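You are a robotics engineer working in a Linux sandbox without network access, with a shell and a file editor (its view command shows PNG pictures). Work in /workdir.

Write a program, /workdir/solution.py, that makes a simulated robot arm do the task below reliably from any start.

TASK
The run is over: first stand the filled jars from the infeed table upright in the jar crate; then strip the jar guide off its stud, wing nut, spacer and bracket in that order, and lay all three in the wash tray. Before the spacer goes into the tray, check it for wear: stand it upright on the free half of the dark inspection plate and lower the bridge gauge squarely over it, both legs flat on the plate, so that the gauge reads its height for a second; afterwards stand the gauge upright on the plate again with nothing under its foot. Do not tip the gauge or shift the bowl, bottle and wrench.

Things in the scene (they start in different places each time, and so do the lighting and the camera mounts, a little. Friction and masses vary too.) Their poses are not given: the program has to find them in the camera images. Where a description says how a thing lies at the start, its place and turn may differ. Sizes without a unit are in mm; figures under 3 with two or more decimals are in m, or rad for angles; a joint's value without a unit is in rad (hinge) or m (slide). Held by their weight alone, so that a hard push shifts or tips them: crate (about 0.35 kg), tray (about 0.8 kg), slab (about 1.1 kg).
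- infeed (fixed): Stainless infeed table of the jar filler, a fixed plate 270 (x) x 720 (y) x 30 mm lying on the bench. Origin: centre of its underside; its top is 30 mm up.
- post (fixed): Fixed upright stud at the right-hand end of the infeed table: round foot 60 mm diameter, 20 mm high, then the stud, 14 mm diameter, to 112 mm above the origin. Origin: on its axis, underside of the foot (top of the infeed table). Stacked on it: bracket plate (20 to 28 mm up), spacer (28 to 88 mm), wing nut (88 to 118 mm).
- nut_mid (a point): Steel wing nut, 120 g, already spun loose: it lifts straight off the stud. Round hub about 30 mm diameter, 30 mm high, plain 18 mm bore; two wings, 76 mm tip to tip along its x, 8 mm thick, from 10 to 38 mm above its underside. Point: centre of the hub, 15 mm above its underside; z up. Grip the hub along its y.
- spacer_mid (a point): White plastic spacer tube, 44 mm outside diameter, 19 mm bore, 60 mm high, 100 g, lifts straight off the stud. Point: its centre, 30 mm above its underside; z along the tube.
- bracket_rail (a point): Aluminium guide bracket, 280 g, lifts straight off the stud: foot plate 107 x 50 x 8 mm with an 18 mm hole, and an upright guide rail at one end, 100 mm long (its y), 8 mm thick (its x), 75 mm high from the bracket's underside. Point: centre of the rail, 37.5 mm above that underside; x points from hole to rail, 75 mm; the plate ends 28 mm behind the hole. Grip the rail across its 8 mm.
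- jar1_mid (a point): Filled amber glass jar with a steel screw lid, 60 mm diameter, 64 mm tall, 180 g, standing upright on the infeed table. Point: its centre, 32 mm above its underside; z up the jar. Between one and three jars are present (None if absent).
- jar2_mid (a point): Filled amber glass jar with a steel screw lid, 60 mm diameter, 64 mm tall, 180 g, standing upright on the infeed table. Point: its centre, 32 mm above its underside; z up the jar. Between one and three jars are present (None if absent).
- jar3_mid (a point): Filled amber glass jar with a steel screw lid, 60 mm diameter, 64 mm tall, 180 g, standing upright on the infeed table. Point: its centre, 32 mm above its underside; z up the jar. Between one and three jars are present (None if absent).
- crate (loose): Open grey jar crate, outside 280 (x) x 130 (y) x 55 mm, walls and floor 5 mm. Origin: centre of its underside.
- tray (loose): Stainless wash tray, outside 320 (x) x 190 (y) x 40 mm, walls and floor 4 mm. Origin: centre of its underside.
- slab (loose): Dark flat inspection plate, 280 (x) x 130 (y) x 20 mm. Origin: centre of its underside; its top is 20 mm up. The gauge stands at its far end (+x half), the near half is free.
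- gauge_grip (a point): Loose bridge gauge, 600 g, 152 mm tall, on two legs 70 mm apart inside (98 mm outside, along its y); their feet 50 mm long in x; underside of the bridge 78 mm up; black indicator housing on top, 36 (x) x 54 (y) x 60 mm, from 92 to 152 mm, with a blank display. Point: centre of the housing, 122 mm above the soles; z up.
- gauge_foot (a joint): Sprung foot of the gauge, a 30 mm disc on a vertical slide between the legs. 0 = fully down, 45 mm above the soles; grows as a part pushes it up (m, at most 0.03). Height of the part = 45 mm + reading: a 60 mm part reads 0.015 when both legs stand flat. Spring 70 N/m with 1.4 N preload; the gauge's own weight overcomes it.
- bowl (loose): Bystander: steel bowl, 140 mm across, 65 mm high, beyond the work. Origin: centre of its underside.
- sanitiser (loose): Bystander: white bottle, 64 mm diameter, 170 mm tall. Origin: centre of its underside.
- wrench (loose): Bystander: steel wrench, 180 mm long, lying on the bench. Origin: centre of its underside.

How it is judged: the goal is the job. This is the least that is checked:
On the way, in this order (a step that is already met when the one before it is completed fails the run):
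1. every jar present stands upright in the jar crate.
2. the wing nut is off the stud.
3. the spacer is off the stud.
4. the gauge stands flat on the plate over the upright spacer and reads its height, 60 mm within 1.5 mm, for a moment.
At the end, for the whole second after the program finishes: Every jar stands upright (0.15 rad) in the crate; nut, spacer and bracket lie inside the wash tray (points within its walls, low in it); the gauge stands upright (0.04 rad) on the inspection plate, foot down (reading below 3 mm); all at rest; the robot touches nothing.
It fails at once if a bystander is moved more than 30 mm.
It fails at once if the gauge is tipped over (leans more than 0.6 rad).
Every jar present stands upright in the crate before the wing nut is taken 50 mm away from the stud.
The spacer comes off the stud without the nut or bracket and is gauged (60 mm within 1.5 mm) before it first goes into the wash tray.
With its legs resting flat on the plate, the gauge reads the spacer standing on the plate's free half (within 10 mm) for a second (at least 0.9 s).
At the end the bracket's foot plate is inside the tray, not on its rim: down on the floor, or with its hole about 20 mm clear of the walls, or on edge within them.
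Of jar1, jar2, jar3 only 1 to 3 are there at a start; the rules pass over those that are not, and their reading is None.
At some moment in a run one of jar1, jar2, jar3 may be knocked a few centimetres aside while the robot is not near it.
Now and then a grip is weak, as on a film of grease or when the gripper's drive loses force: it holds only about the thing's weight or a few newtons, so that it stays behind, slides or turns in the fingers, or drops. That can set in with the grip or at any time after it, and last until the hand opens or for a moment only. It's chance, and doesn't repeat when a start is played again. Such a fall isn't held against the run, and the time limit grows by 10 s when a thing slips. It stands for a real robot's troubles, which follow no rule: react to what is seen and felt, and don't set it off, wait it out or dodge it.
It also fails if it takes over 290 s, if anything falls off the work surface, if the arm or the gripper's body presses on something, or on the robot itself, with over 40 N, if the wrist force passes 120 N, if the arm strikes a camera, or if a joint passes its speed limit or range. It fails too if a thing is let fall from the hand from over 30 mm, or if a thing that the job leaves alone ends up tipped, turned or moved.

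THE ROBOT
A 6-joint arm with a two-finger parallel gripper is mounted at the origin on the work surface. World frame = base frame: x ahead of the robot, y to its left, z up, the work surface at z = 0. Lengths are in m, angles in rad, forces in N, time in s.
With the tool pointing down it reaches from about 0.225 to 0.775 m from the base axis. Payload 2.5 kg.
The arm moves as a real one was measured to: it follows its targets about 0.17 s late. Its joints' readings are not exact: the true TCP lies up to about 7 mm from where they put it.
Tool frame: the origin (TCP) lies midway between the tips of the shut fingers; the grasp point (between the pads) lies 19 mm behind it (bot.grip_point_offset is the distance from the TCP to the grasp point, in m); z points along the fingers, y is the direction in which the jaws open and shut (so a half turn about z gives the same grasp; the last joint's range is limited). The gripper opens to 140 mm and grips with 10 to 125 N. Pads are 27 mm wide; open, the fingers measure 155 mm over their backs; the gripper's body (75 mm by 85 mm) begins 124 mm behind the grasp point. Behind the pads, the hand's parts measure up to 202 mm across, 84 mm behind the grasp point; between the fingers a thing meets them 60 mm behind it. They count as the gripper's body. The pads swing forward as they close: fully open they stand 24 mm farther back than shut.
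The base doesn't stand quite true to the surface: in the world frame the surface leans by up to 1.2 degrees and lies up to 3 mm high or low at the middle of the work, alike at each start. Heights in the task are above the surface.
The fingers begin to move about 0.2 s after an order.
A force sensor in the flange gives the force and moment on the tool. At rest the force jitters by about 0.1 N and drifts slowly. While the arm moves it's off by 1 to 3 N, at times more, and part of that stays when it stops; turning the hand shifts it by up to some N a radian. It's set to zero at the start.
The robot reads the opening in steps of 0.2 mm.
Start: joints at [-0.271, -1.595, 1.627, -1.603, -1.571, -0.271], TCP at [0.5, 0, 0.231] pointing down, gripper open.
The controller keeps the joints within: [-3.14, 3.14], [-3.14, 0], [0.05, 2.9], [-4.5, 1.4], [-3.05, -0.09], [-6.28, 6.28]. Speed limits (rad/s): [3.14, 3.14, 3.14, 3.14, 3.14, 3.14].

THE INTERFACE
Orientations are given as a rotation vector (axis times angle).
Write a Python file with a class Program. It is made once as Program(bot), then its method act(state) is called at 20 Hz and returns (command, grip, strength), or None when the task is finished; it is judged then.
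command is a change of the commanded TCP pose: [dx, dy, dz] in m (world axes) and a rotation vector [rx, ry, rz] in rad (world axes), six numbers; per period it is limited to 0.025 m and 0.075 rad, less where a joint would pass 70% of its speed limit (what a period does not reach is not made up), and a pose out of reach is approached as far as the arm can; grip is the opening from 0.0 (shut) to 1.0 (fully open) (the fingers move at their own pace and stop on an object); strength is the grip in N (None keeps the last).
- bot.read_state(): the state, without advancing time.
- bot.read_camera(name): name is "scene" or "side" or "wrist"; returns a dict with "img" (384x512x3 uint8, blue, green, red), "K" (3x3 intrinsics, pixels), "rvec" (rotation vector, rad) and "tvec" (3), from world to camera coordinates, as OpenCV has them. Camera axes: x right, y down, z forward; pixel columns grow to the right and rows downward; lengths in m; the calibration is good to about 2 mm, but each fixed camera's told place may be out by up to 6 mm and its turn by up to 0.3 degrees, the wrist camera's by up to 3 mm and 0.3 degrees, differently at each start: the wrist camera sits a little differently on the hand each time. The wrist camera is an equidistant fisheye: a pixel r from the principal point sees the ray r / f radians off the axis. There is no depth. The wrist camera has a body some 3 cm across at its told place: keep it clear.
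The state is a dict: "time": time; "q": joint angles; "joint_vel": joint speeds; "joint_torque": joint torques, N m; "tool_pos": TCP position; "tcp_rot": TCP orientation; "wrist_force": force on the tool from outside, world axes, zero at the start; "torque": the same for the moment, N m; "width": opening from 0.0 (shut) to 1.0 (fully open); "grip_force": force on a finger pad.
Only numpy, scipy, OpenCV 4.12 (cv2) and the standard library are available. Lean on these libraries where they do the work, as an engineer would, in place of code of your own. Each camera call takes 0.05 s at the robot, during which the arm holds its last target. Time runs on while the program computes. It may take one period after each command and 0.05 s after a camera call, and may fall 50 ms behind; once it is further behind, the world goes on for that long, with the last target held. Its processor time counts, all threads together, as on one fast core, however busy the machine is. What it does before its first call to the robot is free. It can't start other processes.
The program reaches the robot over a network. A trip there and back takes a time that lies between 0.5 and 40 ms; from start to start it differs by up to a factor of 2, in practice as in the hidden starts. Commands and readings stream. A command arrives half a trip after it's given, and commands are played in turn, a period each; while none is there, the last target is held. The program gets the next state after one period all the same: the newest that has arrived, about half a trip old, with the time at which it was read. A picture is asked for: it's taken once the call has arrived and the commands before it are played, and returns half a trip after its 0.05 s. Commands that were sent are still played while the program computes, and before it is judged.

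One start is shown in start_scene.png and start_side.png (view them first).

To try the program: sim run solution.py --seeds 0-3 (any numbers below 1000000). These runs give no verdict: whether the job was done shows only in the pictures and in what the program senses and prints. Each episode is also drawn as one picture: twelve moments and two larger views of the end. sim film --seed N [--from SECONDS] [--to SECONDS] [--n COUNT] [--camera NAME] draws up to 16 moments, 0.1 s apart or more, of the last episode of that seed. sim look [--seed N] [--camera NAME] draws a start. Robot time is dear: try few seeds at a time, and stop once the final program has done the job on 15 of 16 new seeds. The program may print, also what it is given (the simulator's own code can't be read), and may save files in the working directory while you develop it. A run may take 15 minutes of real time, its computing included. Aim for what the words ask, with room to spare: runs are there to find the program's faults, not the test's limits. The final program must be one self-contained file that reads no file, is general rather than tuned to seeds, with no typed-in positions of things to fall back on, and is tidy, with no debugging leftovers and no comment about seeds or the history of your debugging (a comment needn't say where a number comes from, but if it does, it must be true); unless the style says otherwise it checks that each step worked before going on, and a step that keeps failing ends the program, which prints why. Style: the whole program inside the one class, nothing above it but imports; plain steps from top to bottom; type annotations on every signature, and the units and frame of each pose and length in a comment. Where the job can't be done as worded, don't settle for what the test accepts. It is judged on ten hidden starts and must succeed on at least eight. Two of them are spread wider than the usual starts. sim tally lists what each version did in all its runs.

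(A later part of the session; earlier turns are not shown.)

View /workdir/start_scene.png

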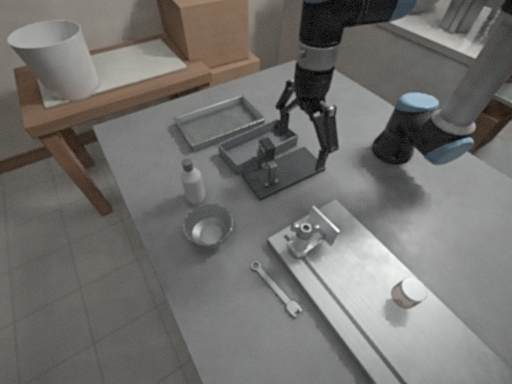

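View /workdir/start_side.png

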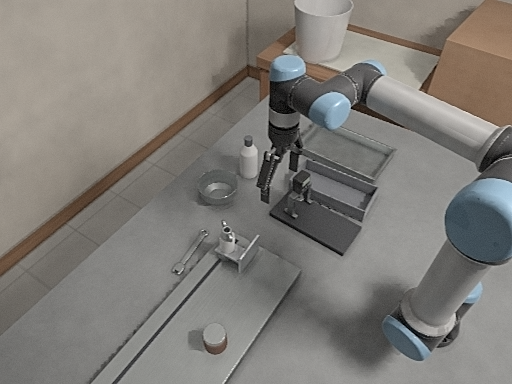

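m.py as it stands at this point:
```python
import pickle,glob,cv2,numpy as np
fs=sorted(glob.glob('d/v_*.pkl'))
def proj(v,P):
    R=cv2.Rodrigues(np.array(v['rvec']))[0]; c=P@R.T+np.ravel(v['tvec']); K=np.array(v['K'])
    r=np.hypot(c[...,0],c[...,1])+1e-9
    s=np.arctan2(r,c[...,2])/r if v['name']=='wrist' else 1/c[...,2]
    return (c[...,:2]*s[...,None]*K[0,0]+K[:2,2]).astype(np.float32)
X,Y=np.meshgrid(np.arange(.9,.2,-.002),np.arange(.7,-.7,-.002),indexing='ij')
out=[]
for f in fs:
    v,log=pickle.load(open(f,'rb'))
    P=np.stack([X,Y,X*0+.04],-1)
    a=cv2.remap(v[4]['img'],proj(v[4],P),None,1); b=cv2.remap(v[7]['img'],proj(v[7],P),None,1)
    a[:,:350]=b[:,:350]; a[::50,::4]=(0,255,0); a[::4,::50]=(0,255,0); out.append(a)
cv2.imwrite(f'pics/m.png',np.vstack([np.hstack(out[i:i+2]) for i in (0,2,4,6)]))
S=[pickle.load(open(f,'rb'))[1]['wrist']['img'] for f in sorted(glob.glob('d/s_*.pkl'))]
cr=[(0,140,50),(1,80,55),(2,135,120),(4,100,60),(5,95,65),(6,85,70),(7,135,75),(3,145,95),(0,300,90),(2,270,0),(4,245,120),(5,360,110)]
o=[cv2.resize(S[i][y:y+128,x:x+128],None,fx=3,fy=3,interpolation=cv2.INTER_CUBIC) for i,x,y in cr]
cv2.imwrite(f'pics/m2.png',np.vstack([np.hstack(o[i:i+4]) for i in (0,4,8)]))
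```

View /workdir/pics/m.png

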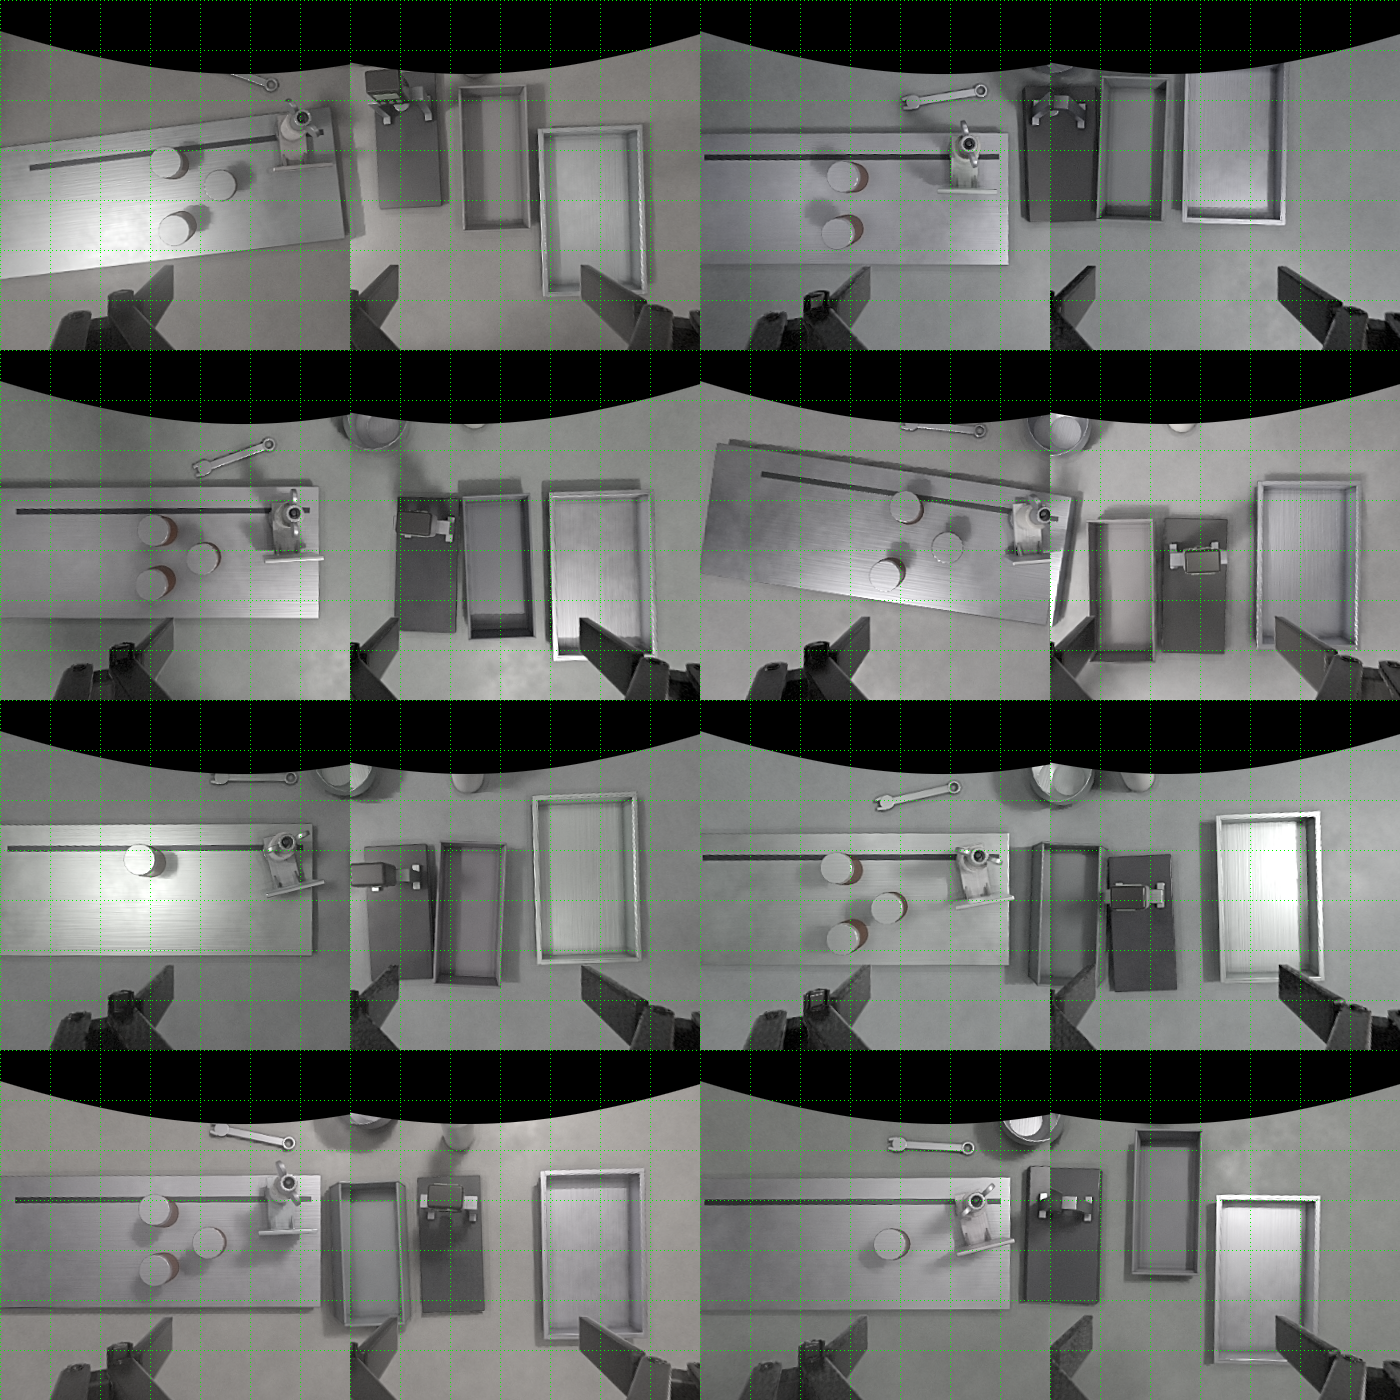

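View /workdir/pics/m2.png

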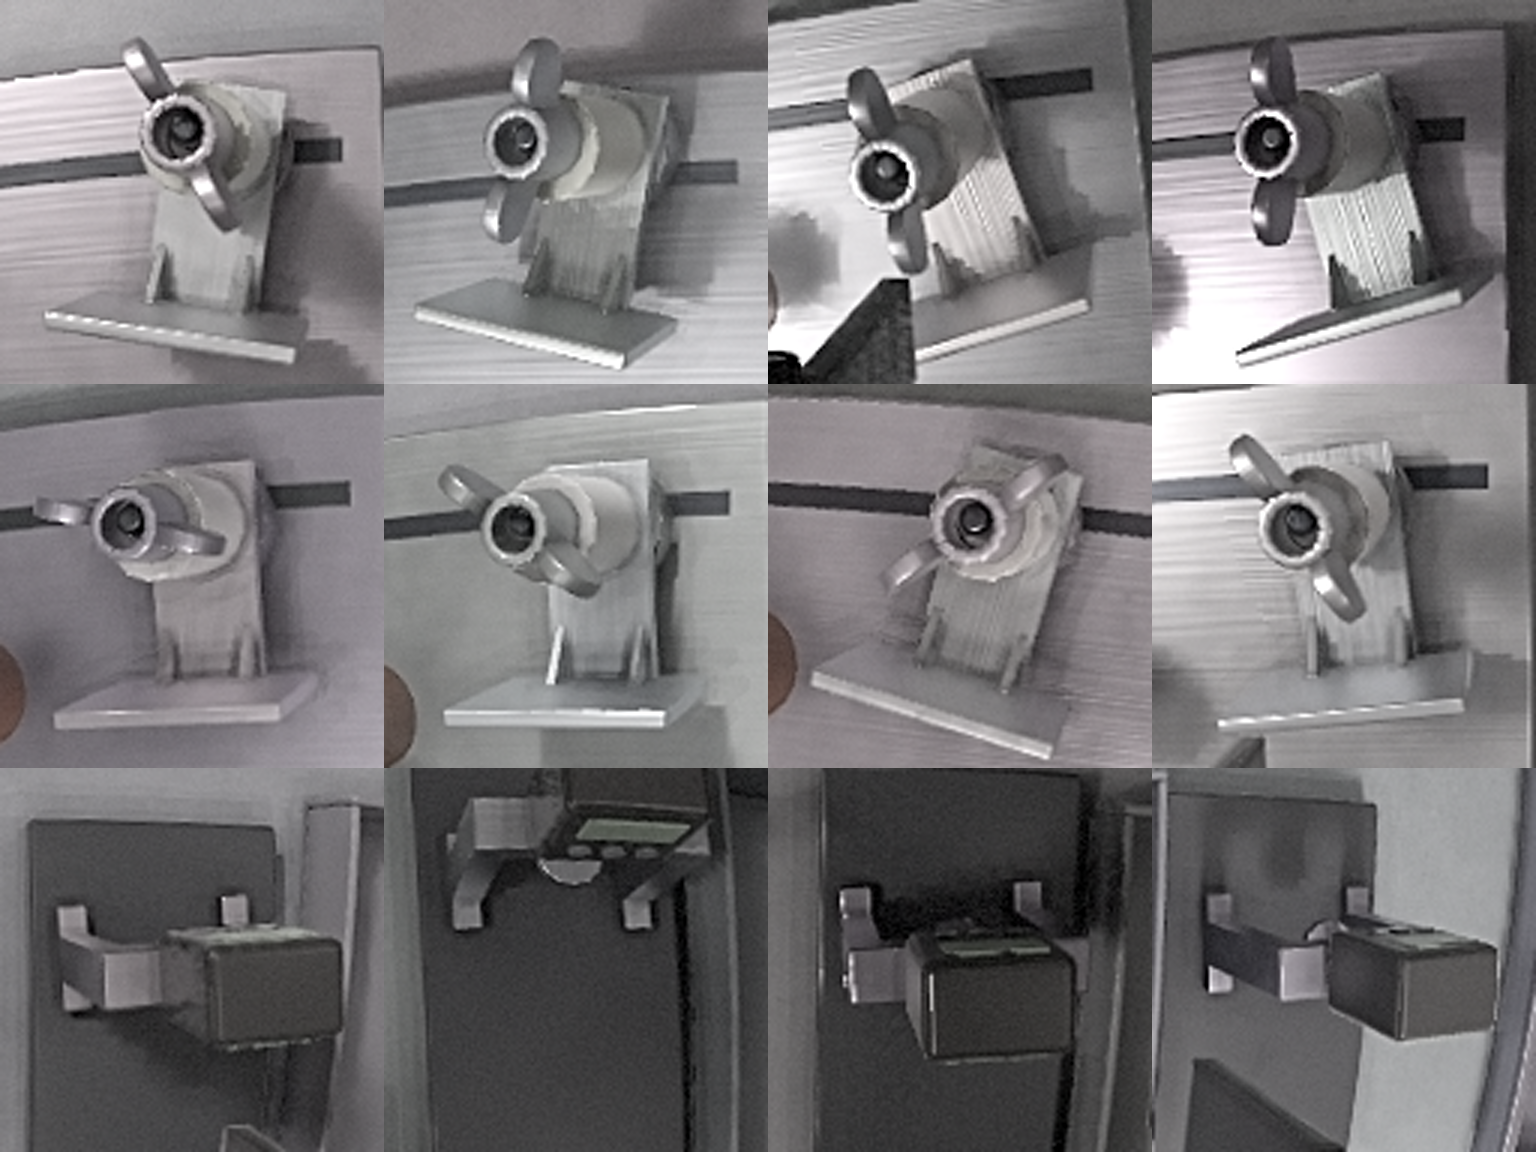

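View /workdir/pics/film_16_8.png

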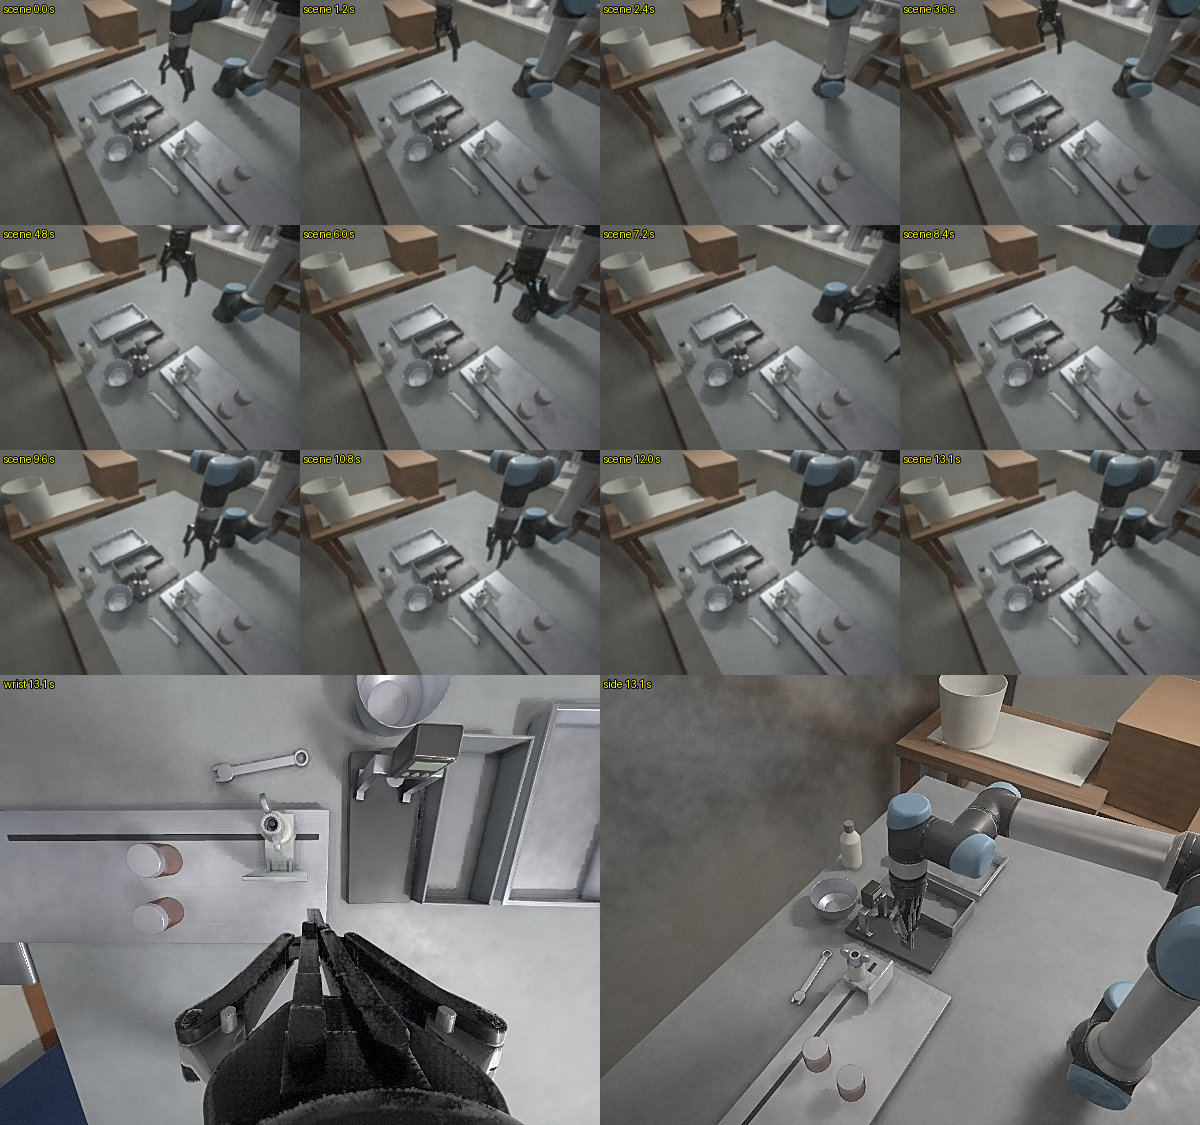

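```bash
cd /workdir; cat > head.txt <<'E'
from __future__ import annotations

from collections.abc import Generator, Iterable, Sequence
from itertools import product
from typing import Any

import cv2
import numpy as np
from scipy import ndimage
from scipy.spatial import ConvexHull, cKDTree
from scipy.spatial.transform import Rotation


class Program:
E
cat > vis.txt <<'E'
    # ------------------------------------------------------------------ vision

    def _picture(self) -> dict:
        """Take a wrist picture; 'camera' is its told pose in the base frame."""
        shot = self.bot.read_camera("wrist")
        told = self._pose(np.ravel(shot["tvec"]), np.ravel(shot["rvec"]))
        image = cv2.GaussianBlur(np.log(shot["img"].astype(np.float32) + 25), (0, 0), 0.7)
        return {"image": image, "K": np.asarray(shot["K"]), "camera": np.linalg.inv(told)}

    def _camera(self, view: dict) -> np.ndarray:
        """Corrected camera pose of a view (bench frame, m)."""
        return np.linalg.inv(self.bench) @ view["camera"] @ self.mount

    def _project(self, view: dict, points: np.ndarray) -> np.ndarray:
        """Fisheye pixels (column, row) of points (bench frame, m)."""
        rays = self._apply(np.linalg.inv(self._camera(view)), points)
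        off_axis = np.hypot(rays[..., 0], rays[..., 1]) + 1e-9
        scale = view["K"][0, 0] * np.arctan2(off_axis, rays[..., 2]) / off_axis
        return rays[..., :2] * scale[..., None] + view["K"][:2, 2]

    @staticmethod
    def _sample(image: np.ndarray, pixels: np.ndarray) -> np.ndarray:
        """Image values at a 2-D array of pixels (column, row)."""
        return cv2.remap(image, pixels.astype(np.float32), None, cv2.INTER_LINEAR,
                         borderMode=cv2.BORDER_REPLICATE)

    def _edges(self, kind: str, pose: np.ndarray, eye: np.ndarray) -> tuple[np.ndarray, np.ndarray]:
        """Edge points and directions of a thing that show from `eye` (all bench frame, m)."""
        model = self.models[kind]
        rays = self._apply(np.linalg.inv(pose), eye) - model["points"]
        front = np.einsum("nij,nj->ni", model["faces"], rays) > 0
        shown = (front[:, 0] != front[:, 1]) | (front[:, 0] & model["sharp"])
        points, rays, tangents = model["points"][shown], rays[shown], model["tangents"][shown]
        free = np.ones(len(points), bool)
        for planes in model["solids"]:
            rate = rays @ planes[:, :3].T + 1e-12
            crossing = -(points @ planes[:, :3].T + planes[:, 3] + 0.0003) / rate
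            enter = np.where(rate < 0, crossing, 0).max(axis=1).clip(0)
            free &= enter >= np.where(rate > 0, crossing, 1).min(axis=1)
        return self._apply(pose, points[free]), tangents[free] @ pose[:3, :3].T

    def _edge_map(self, views: list[dict], grid: np.ndarray) -> np.ndarray:
        """Edges on a level grid of points (bench frame, m), as double-angle vectors.

        The views are averaged, so that edges at the grid's height add up and others fade.
        """
        total, count = np.zeros((*grid.shape[:2], 2), np.float32), np.float32(0.7)
        for view in views:
            pixels = self._project(view, grid)
            flat = self._sample(view["image"], pixels)
            gx, gy = (cv2.Sobel(flat, -1, *axis, scale=1 / 8) for axis in ((0, 1), (1, 0)))
            xx, yy, xy = (cv2.transform(a, np.full((1, 3), 1 / 3)) for a in (gx * gx, gy * gy, gx * gy))
            edge = np.dstack([xx - yy, 2 * xy]) / (xx + yy + self.FAINT_EDGE ** 2)[..., None]
            seen = self._sample(self.unhidden, pixels)[..., None]
            total += seen * (edge - 0.7 * cv2.blur(edge, (15, 15)))
            count = count + seen
        return total / count

    def _search(self, kind: str, views: list[dict], rest: np.ndarray, reach: Sequence[float],
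                count: int) -> list[np.ndarray]:
        """Likeliest poses: `rest` (bench frame) at any yaw, shifted up to `reach` (x, y in m)."""
        points, tangents = self._edges(kind, rest, rest[:3, 3] + [0, 0, 5])
        points = points - [*rest[:2, 3], 0]
        if kind in self.FURNITURE:
            rim = points[:, 2] > points[:, 2].max() - 0.002
            points, tangents = points[rim], tangents[rim]
        radius = np.hypot(*points[:, :2].T).max()
        cell = np.clip(radius / 55, 0.0016, 0.005)  # m
        half = int(radius / cell) + 2
        xs, ys = (rest[i, 3] + cell * np.arange(-half - int(reach[i] / cell), half + int(reach[i] / cell) + 1)
                  for i in (0, 1))
        level = np.round((points[:, 2] - points[:, 2].max()) / 0.012)
        layers = []
        for chosen in (level == value for value in np.unique(level)):
            if chosen.mean() > 0.08:
                grid = np.stack(np.broadcast_arrays(xs[:, None], ys, np.median(points[chosen, 2])), -1)
                layers.append((points[chosen], tangents[chosen], self._edge_map(views, grid)))
        period = self.models[kind]["period"] if abs(rest[2, 2]) > 0.99 else 2 * np.pi
        yaws = np.linspace(-period / 2, period / 2, int(period * radius / (2 * cell)) + 1, endpoint=False)
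        scores = []
        for yaw in yaws:
            score = 0
            for spots, along, edge_map in layers:
                cells = np.rint(self._apply(self._turn(yaw), spots)[:, :2] / cell).astype(int) + half
                angle = 2 * (np.arctan2(along[:, 1], along[:, 0]) + yaw)
                template = np.zeros((2 * half + 1, 2 * half + 1, 2), np.float32)
                template[cells[:, 0], cells[:, 1]] = -np.c_[np.cos(angle), np.sin(angle)]
                score = score + cv2.matchTemplate(edge_map, template, cv2.TM_CCORR)
            scores.append(score)
        best, which = np.max(scores, axis=0), np.argmax(scores, axis=0)
        peaks = np.argwhere(best == ndimage.maximum_filter(best, 9))
        peaks = peaks[np.argsort(-best[tuple(peaks.T)])[:count]]
        return [self._moved(self._turn(yaws[which[i, j]]) @ rest, [xs[i + half], ys[j + half], rest[2, 3]])
                for i, j in peaks]

    def _match(self, kind: str, pose: np.ndarray, view: dict, spread: float) -> np.ndarray:
        """Pair a thing's edges at `pose` (bench frame) with picture edges within `spread` pixels.

        A row per point: strength (0 to 1), miss (pixels), and the miss made up per m of the
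        thing's shift (3), per rad of its turn (3) and per m of the camera's shift on the hand (2).
        """
        camera = self._camera(view)
        points, tangents = self._edges(kind, pose, camera[:3, 3])
        pixels = self._project(view, points)
        along = self._project(view, points + 1e-4 * tangents) - pixels
        normals = along[:, ::-1] * [1, -1] / (np.linalg.norm(along, axis=1, keepdims=True) + 1e-12)
        steps = np.linspace(-2.5, 2.5, 17) * spread
        line = pixels[:, None] + steps[:, None] * normals[:, None]
        across, lengthwise = (
            ((self._sample(view["image"], line + d) - self._sample(view["image"], line - d)) ** 2).mean(axis=2)
            for d in (0.5 * normals[:, None], 0.5 * normals[:, None, ::-1] * [1, -1]))
        edge = (across - 2 * lengthwise).clip(0)
        weights = edge / np.sqrt(across + self.FAINT_EDGE ** 2) * np.exp(-0.5 * (steps / spread) ** 2) + 1e-9
        miss = weights @ steps / weights.sum(axis=1)
        strength = (edge / (across + self.FAINT_EDGE ** 2))[:, 6:11].max(axis=1)
        shift = np.stack([((self._project(view, points + 1e-4 * axis) - pixels) * normals).sum(axis=1) / 1e-4
                          for axis in np.eye(3)], axis=1)
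        rows = np.c_[strength, miss, shift, np.cross(points - pose[:3, 3], shift), -shift @ camera[:3, :2]]
        return rows[self._sample(self.unhidden, pixels[None])[0] > 0.99]

    def _fit(self, kind: str, views: list[dict], pose: np.ndarray, lean: bool = False,
             calibrate: bool = False) -> tuple[float, np.ndarray]:
        """Pull a pose (bench frame, m) onto the picture edges; returns (score 0 to 1, pose).

        `lean` lets the thing tilt; `calibrate` also corrects the camera's place on the hand.
        """
        free = np.array([True, True, True, lean, lean, True, calibrate, calibrate])
        damping = np.diag(1 / np.array([0.004, 0.004, 0.002, 0.05, 0.05, 0.1, 0.003, 0.003])[free] ** 2)
        for spread in (2.5, 2.0, 1.5, 1.5, 1.2, 1.0, 1.0, 1.0):
            rows = np.vstack([self._match(kind, pose, view, spread) for view in views])
            if len(rows) < 30:
                return 0.0, pose
            strength, miss, slope = rows[:, 0], rows[:, 1], rows[:, 2:][:, free]
            step = np.zeros(8)
            step[free] = 1.5 * np.linalg.solve(slope.T * strength @ slope + damping, slope.T * strength @ miss)
            pose = self._moved(self._pose(turn=step[3:6]) @ pose, pose[:3, 3] + step[:3])
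            self.mount[:2, 3] += step[6:]
        return float(np.mean(strength * np.exp(-2 * miss ** 2))), pose

    # ---------------------------------------------------------------- geometry

    @staticmethod
    def _pose(place: Sequence[float] = (0, 0, 0), turn: Sequence[float] = (0, 0, 0)) -> np.ndarray:
        """4x4 pose from a place (m) and a rotation vector (rad), in the caller's frame."""
        pose = np.eye(4)
        pose[:3, :3], pose[:3, 3] = cv2.Rodrigues(np.array(turn, float))[0], place
        return pose

    def _turn(self, yaw: float) -> np.ndarray:
        """4x4 turn by `yaw` (rad) about z."""
        return self._pose(turn=(0, 0, yaw))

    @staticmethod
    def _moved(pose: np.ndarray, place: Sequence[float]) -> np.ndarray:
        """The pose with its origin at `place` (m, same frame)."""
        pose = pose.copy()
        pose[:3, 3] = place
        return pose

    @staticmethod
    def _apply(pose: np.ndarray, points: np.ndarray) -> np.ndarray:
        """Points (m) taken from the pose's own frame to the frame it is given in."""
        return np.asarray(points) @ pose[:3, :3].T + pose[:3, 3]

    @staticmethod
    def _yaw(pose: np.ndarray) -> float:
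        """Heading (rad) of the pose's x axis in the frame it is given in."""
        return float(np.arctan2(pose[1, 0], pose[0, 0]))

    @staticmethod
    def _box(x: Sequence[float], y: Sequence[float], z: Sequence[float]) -> np.ndarray:
        """Corners of a box from its extents (thing's frame, mm)."""
        return np.array(list(product(x, y, z)), float)

    @staticmethod
    def _drum(radius: float, z: Sequence[float]) -> np.ndarray:
        """Rim points of a cylinder about z (thing's frame, mm)."""
        return np.array([(radius * np.cos(a), radius * np.sin(a), height)
                         for a in np.linspace(0, 2 * np.pi, 24, endpoint=False) for height in z])

    def _bin(self, x: float, y: float, height: float, wall: float) -> list[np.ndarray]:
        """Floor and walls of an open box with half sizes x and y (thing's frame, mm)."""
        return [self._box((-x, x), (-y, y), (0, wall)),
                *(self._box((s * x, s * (x - wall)), (-y, y), (0, height)) for s in (-1, 1)),
                *(self._box((-x, x), (s * y, s * (y - wall)), (0, height)) for s in (-1, 1))]

    @staticmethod
    def _model(parts: list[np.ndarray], spacing: float, period: float) -> dict:
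        """Edge model (thing's frame, m) of convex parts (mm), sampled every `spacing` mm.

        `period` is the yaw (rad) after which the upright thing looks the same; 0 if it is round.
        """
        points, tangents, faces, solids = [], [], [], []
        for part in parts:
            hull = ConvexHull(part / 1000)
            solids.append(np.unique(hull.equations.round(7), axis=0))
            for face, corner in product(range(len(hull.simplices)), range(3)):
                other = hull.neighbors[face, corner]
                normals = hull.equations[[face, other], :3]
                if face < other and normals[0] @ normals[1] < 0.999:
                    start, end = hull.points[np.delete(hull.simplices[face], corner)]
                    length = np.linalg.norm(end - start)
                    count = max(1, round(1000 * length / spacing))
                    points += [start + (end - start) * (i + 0.5) / count for i in range(count)]
                    tangents += [(end - start) / length] * count
                    faces += [normals] * count
        faces = np.array(faces)
        return {"points": np.array(points), "tangents": np.array(tangents), "faces": faces, "solids": solids,
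                "sharp": (faces[:, 0] * faces[:, 1]).sum(axis=1) < 0.7, "period": period}

    def _build_models(self) -> dict[str, dict]:
        """Shapes of the things (mm), each with its origin on its underside and z up."""
        box, drum, model = self._box, self._drum, self._model
        wings = [drum(14, (-4, 4))[:, [0, 2, 1]] + [s * 24, 0, 24] for s in (-1, 1)]
        feet = [box((-25, 25), (s * 35, s * 49), (0, 8)) for s in (-1, 1)]
        legs = [box((-12, 12), (s * 35, s * 49), (8, 78)) for s in (-1, 1)]
        return {
            "infeed": model([box((-135, 135), (-360, 360), (0, 30))], 12, np.pi),
            "slab": model([box((-140, 140), (-65, 65), (0, 20))], 8, np.pi),
            "crate": model(self._bin(140, 65, 55, 5), 10, np.pi),
            "tray": model(self._bin(160, 95, 40, 4), 10, np.pi),
            "post": model([drum(30, (0, 20)), drum(7, (20, 112))], 5, 0),
            "jar": model([drum(30, (0, 54)), drum(30, (54, 64))], 5, 0),
            "nut": model([drum(15, (0, 30)), drum(9, (0, 30)), *wings], 3, np.pi),
            "spacer": model([drum(22, (0, 60)), drum(9.5, (0, 60))], 4, 0),
            "bracket": model([box((-28, 79), (-25, 25), (0, 8)), box((71, 79), (-50, 50), (0, 75)),
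                              drum(9, (0, 8))], 4, 2 * np.pi),
            "gauge": model([*feet, *legs, box((-12, 12), (-49, 49), (78, 92)),
                            box((-18, 18), (-27, 27), (92, 152))], 4, np.pi),
        }
E
cat > off.py <<'E'
import pickle,glob,cv2,numpy as np,time
np.set_printoptions(precision=4,suppress=True,linewidth=200)
cv2.setNumThreads(1)
exec(open('head.txt').read()+'''
    FAINT_EDGE=0.025
    FURNITURE=('infeed','slab','crate','tray')
    def __init__(s):
        s.models=s._build_models(); s.bench=np.eye(4); s.mount=np.eye(4)
        s.unhidden=cv2.fillPoly(np.zeros((384,512),np.float32),[np.array([(4,4),(507,4),(507,238),(440,232),(385,200),(362,200),(362,250),(392,275),(365,310),(245,310),(175,270),(195,250),(195,200),(165,200),(115,228),(4,245)])],1)
'''+open('vis.txt').read())
class B:
    def read_camera(s,n): return s.v
def mk(P,v):
    P.bot=B(); P.bot.v=v; w=P._picture(); w['raw']=v['img']; return w
def draw(P,w,things,sc=2):
    im=cv2.resize(w['raw'],None,fx=sc,fy=sc,interpolation=cv2.INTER_CUBIC)
    for k,p in things:
        for u in P._project(w,P._edges(k,p,P._camera(w)[:3,3])[0]): cv2.circle(im,tuple(np.rint((u+.5)*sc-.5).astype(int).tolist()),1,(0,255,0),-1)
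    return im
E
cat > t1.py <<'E'
from off import *
out=[]
for f in sorted(glob.glob('d/v_*.pkl')):
    P=Program(); v,_=pickle.load(open(f,'rb')); V=[mk(P,v[i]) for i in (1,4,5,6,7,8)]
    th=[];print(f)
    for k,c,r,n in [('infeed',(.5,.4,0),(.15,.2),2),('tray',(.5,-.25,0),(.2,.35),3),('crate',(.5,-.25,0),(.2,.35),3),('slab',(.5,-.25,0),(.2,.35),3),('gauge',(.6,-.1,.02),(.15,.2),3),('nut',(.55,.2,.118),(.2,.25),3),('jar',(.5,.35,.03),(.2,.3),5),('bracket',None,(.004,.004),1)]:
        t=time.process_time()
        if c is None: c=[*dict(th)['nut'][:2,3],.05]
        W=V[2:] if c[1]>0 else V[:4]
        C=P._search(k,W,P._pose(c),r,n); t1=time.process_time()
        F=[P._fit(k,W,p,lean=k in P.FURNITURE) for p in C]
        print(' ',k,'%.2f %.2f'%(t1-t,time.process_time()-t1),' | '.join('%.2f %s %.2f'%(s,(p[:3,3]*1000).round().astype(int),P._yaw(p)) for s,p in F), F[0][1][:2,2] if k in P.FURNITURE else '')
        F.sort(key=lambda a:-a[0])
        th+=[(k,p) for s,p in (F[:1] if k!='jar' else F[:3])]
    out.append(draw(P,mk(P,v[0]),th)[:560])
cv2.imwrite(f'pics/m.png',np.vstack([np.hstack(out[i:i+2]) for i in (0,2,4)]))
E
OMP_NUM_THREADS=1 python3 t1.py
```

View /workdir/pics/m.png

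```text
d/v_1799215561263.pkl
  infeed 0.66 0.09 0.69 [513 381  -4] 0.12 | 0.61 [521 313  -8] 0.12 [-0.014   0.0025]
  tray 0.59 0.19 0.57 [ 481 -486    4] 0.04 | 0.37 [ 602 -283    4] 0.04 | 0.35 [ 600 -276   -1] 0.06 [-0.0232  0.1236]
  crate 0.78 0.21 0.51 [ 583 -286    6] 0.03 | 0.46 [ 565 -286    7] 0.03 | 0.33 [ 585 -307   -2] 0.04 [ 0.0043 -0.0185]
  slab 0.89 0.12 0.71 [ 624 -110    3] 0.05 | 0.56 [ 600 -333  -11] 0.03 | 0.54 [ 596 -286   -3] 0.05 [0.0118 0.0588]
  gauge 1.84 0.25 0.47 [ 684 -110   25] 0.07 | 0.22 [618  81  22] 0.08 | 0.17 [ 653 -112   16] 0.02 
  nut 1.51 0.14 0.48 [633 122 122] 0.73 | 0.14 [720  41 111] 1.25 | 0.17 [650 141 116] -0.80 
  jar 0.17 0.18 0.56 [529 258  35] -0.09 | 0.51 [571 356  33] 0.01 | 0.49 [447 341  32] 0.06 | 0.33 [640 117  20] 0.04 | 0.36 [646 121  13] -0.01 
  bracket 0.61 0.06 0.46 [641 121  51] -3.05 
d/v_1799215561576.pkl
  infeed 0.55 0.08 0.76 [503 441  -5] 0.00 | 0.67 [503 403  -8] 0.00 [-0.024  -0.0013]
  tray 0.56 0.22 0.59 [ 621 -364  -10] -0.03 | 0.57 [ 623 -362   -4] -0.01 | 0.45 [ 618 -179   -6] -0.03 [ 0.0006 -0.0485]
  crate 0.76 0.21 0.53 [ 602 -167    4] -0.05 | 0.44 [ 630 -168    6] -0.05 | 0.38 [598 -35   1] -0.04 [-0.0107  0.0216]
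  slab 0.83 0.12 0.53 [ 599 -146    0] -0.02 | 0.53 [596 -25   4] 0.05 | 0.51 [ 629 -147    2] -0.03 [ 0.044  -0.0451]
  gauge 1.81 0.22 0.49 [675 -16  19] -0.06 | 0.24 [ 523 -146   18] -1.57 | 0.36 [680  -3   4] -0.08 
  nut 1.41 0.13 0.52 [593 174 119] 0.27 | 0.28 [574 288 108] -1.57 | 0.30 [574 420 106] -1.57 
  jar 0.17 0.19 0.67 [546 398  22] -0.00 | 0.64 [440 408  21] 0.15 | 0.44 [544 379  43] -0.14 | 0.28 [604 229  36] 0.09 | 0.36 [550 172  25] 0.16 
  bracket 0.61 0.05 0.52 [594 173  49] 3.14 
d/v_1799215561822.pkl
  infeed 0.65 0.10 0.78 [494 419  -7] 0.00 | 0.55 [495 283 -11] 0.00 [-0.0157  0.0004]
  tray 0.65 0.22 0.60 [ 484 -489    1] 0.03 | 0.40 [ 484 -311   -1] -0.01 | 0.62 [ 450 -491    0] 0.03 [-0.0023 -0.0786]
  crate 0.83 0.20 0.52 [ 469 -296    2] 0.04 | 0.39 [ 502 -294    3] 0.05 | 0.30 [ 468 -168   -1] 0.05 [-0.007   0.0346]
  slab 0.81 0.11 0.67 [ 470 -149   -1] -0.01 | 0.60 [ 508 -283   -2] 0.03 | 0.67 [ 475 -286   -5] 0.05 [0.0206 0.0538]
  gauge 1.64 0.22 0.50 [ 547 -156   21] -0.11 | 0.20 [ 585 -144   17] -0.02 | 0.23 [ 583 -161   13] -0.07 
  nut 1.46 0.14 0.53 [563 133 118] 0.05 | 0.32 [568 321 105] -1.56 | 0.31 [567 390 106] -1.57 
  jar 0.17 0.19 0.63 [539 380  20] 0.05 | 0.68 [486 289  24] -0.09 | 0.64 [438 384  20] -0.06 | 0.43 [539 370  34] -0.06 | 0.34 [514 133  18] 0.02 
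  bracket 0.62 0.06 0.46 [562 132  47] -3.08 
d/v_1799215563060.pkl
  infeed 0.58 0.09 0.75 [532 340  -3] -0.15 | 0.59 [523 283  -4] -0.15 [-0.0339 -0.0003]
  tray 0.61 0.24 0.58 [ 495 -518    2] -0.03 | 0.63 [ 469 -517    1] -0.00 | 0.35 [ 496 -495   -4] -0.00 [0.0143 0.1032]
  crate 0.86 0.23 0.50 [ 423 -144    0] 0.01 | 0.42 [ 448 -144    1] 0.02 | 0.42 [ 434 -270   -4] 0.02 [-0.021 -0.016]
  slab 0.74 0.10 0.67 [ 427 -290    3] -0.03 | 0.55 [494  47   9] -0.16 | 0.56 [ 426 -164   -6] -0.00 [ 0.0034 -0.0134]
  gauge 1.57 0.21 0.52 [ 490 -288   22] 0.02 | 0.37 [ 489 -275   20] -0.00 | 0.19 [ 486 -203   27] 0.00 
  nut 1.33 0.13 0.50 [560  55 119] 0.59 | 0.20 [717  65 124] 0.54 | 0.25 [580  69 115] -1.35 
  jar 0.16 0.19 0.67 [581 285  25] 0.01 | 0.64 [506 207  27] 0.12 | 0.62 [454 321  25] 0.00 | 0.20 [634 312  22] -0.05 | 0.18 [662 487   4] -0.05 
  bracket 0.59 0.05 0.45 [560  52  48] -3.07 
d/v_1799215588199.pkl
  infeed 0.62 0.07 0.75 [520 434  -5] 0.00 | 0.67 [521 340  -8] 0.00 [-0.0214 -0.0001]
  tray 0.59 0.25 0.67 [ 541 -474    5] 0.03 | 0.42 [ 454 -277    5] -0.04 | 0.37 [ 455 -263    5] -0.06 [-0.0193  0.1017]
  crate 0.77 0.20 0.65 [ 475 -239    4] -0.04 | 0.37 [ 482 -106   -3] -0.07 | 0.34 [ 551 -166    7] -1.56 [-0.0224  0.0086]
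  slab 0.76 0.09 0.74 [475 -91   1] 0.05 | 0.58 [436 -93   1] 0.05 | 0.46 [ 479 -283   -9] -0.04 [0.0017 0.048 ]
  gauge 1.54 0.18 0.46 [545 -87  27] 0.02 | 0.33 [ 545 -103   20] 0.01 | 0.27 [546  -6  20] -0.06 
  nut 1.28 0.11 0.49 [596 146 120] -1.14 | 0.24 [588 265 113] -1.57 | 0.23 [588 311 110] -1.57 
  jar 0.15 0.16 0.53 [576 404  29] -0.07 | 0.30 [572 345  29] 0.07 | 0.38 [572 379  50] 0.05 | 0.37 [573 376  23] 0.00 | 0.34 [551 133  28] 0.06 
  bracket 0.53 0.05 0.46 [597 145  52] -2.92 
d/v_1799215588820.pkl
  infeed 0.59 0.08 0.74 [501 440  -2] 0.00 | 0.62 [501 394  -6] 0.00 [-0.0232 -0.01  ]
  tray 0.62 0.21 0.63 [ 508 -438    5] 0.03 | 0.53 [ 505 -402    3] 0.03 | 0.39 [485 -15  -6] -0.00 [-0.0187  0.0967]
  crate 0.81 0.20 0.66 [471 -40   3] -0.02 | 0.51 [496 -41   4] -0.03 | 0.44 [536 -42   4] -0.02 [-0.0109  0.0465]
  slab 0.78 0.11 0.74 [ 453 -183    4] 0.05 | 0.61 [463 -44   1] -0.01 | 0.52 [ 481 -181    4] 0.06 [-0.0231 -0.0081]
  gauge 1.66 0.20 0.55 [ 510 -178   28] -0.01 | 0.29 [ 555 -175   22] 1.59 | 0.38 [ 509 -192    8] -0.02 
  nut 1.36 0.13 0.53 [574 158 122] 1.28 | 0.26 [572 263 116] -1.57 | 0.26 [573 219 115] -1.58 
  jar 0.15 0.18 0.70 [487 317  26] -0.16 | 0.65 [561 409  25] -0.01 | 0.66 [431 398  24] -0.00 | 0.35 [559 392  43] 0.08 | 0.29 [526 148  30] -0.23 
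  bracket 0.61 0.05 0.44 [574 159  50] -2.96 
d/v_1799215589326.pkl
  infeed 0.54 0.08 0.78 [517 416  -3] 0.00 | 0.57 [518 238  -4] 0.00 [-0.0122 -0.0043]
  tray 0.56 0.21 0.56 [ 467 -472   -5] 0.00 | 0.61 [ 495 -470   -4] 0.02 | 0.51 [ 494 -475    4] -0.01 [ 0.0641 -0.0449]
  crate 0.73 0.19 0.66 [494 -44   1] 0.05 | 0.56 [473 -44   0] 0.04 | 0.42 [556 -41   3] 0.04 [-0.0148  0.0357]
  slab 0.75 0.10 0.67 [ 512 -200    3] 0.04 | 0.54 [461 -18  -4] 0.05 | 0.52 [499 -15   0] 0.06 [-0.0067 -0.031 ]
  gauge 1.57 0.21 0.46 [ 587 -203   24] -0.05 | 0.30 [ 590 -175    7] -0.02 | 0.23 [597  85  28] -0.01 
  nut 1.31 0.13 0.50 [610 143 121] 0.45 | 0.22 [584 241 120] -1.57 | 0.23 [586 440 107] -1.56 
  jar 0.15 0.18 0.65 [516 277  31] 0.04 | 0.64 [465 376  23] 0.06 | 0.58 [577 376  25] -0.06 | 0.47 [576 372  30] -0.00 | 0.36 [562 141  28] 0.02 
  bracket 0.62 0.07 0.46 [611 142  52] -3.10 
d/v_1799215591195.pkl
  infeed 0.65 0.08 0.75 [512 438  -3] 0.00 | 0.67 [512 404  -5] 0.00 [-0.0119 -0.006 ]
  tray 0.57 0.21 0.64 [ 442 -432    7] -0.02 | 0.38 [ 590 -244   -9] -0.05 | 0.25 [552 -19   0] -0.01 [0.0068 0.112 ]
  crate 0.79 0.19 0.56 [ 594 -235    3] -0.02 | 0.35 [ 447 -386   -6] -0.03 | 0.42 [ 645 -237    2] -0.03 [-0.0005  0.0376]
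  slab 0.74 0.10 0.74 [530 -27   3] -0.03 | 0.64 [ 575 -212  -10] -0.02 | 0.59 [ 575 -234   -6] -0.02 [-0.0119  0.0192]
  gauge 1.64 0.23 0.47 [587 -30  22] -0.06 | 0.34 [590 -16   2] -0.05 | 0.30 [586 -45  12] -0.10 
  nut 1.50 0.15 0.55 [582 162 121] -0.80 | 0.24 [582 388 110] -1.57 | 0.23 [581 350 113] -1.57 
  jar 0.16 0.22 0.68 [513 311  27] 0.02 | 0.33 [533 150  36] -0.08 | 0.19 [603 166  20] 0.18 | 0.32 [530 167  41] -0.15 | 0.15 [568 285  22] 0.07 
  bracket 0.69 0.06 0.45 [582 162  51] -2.90
```

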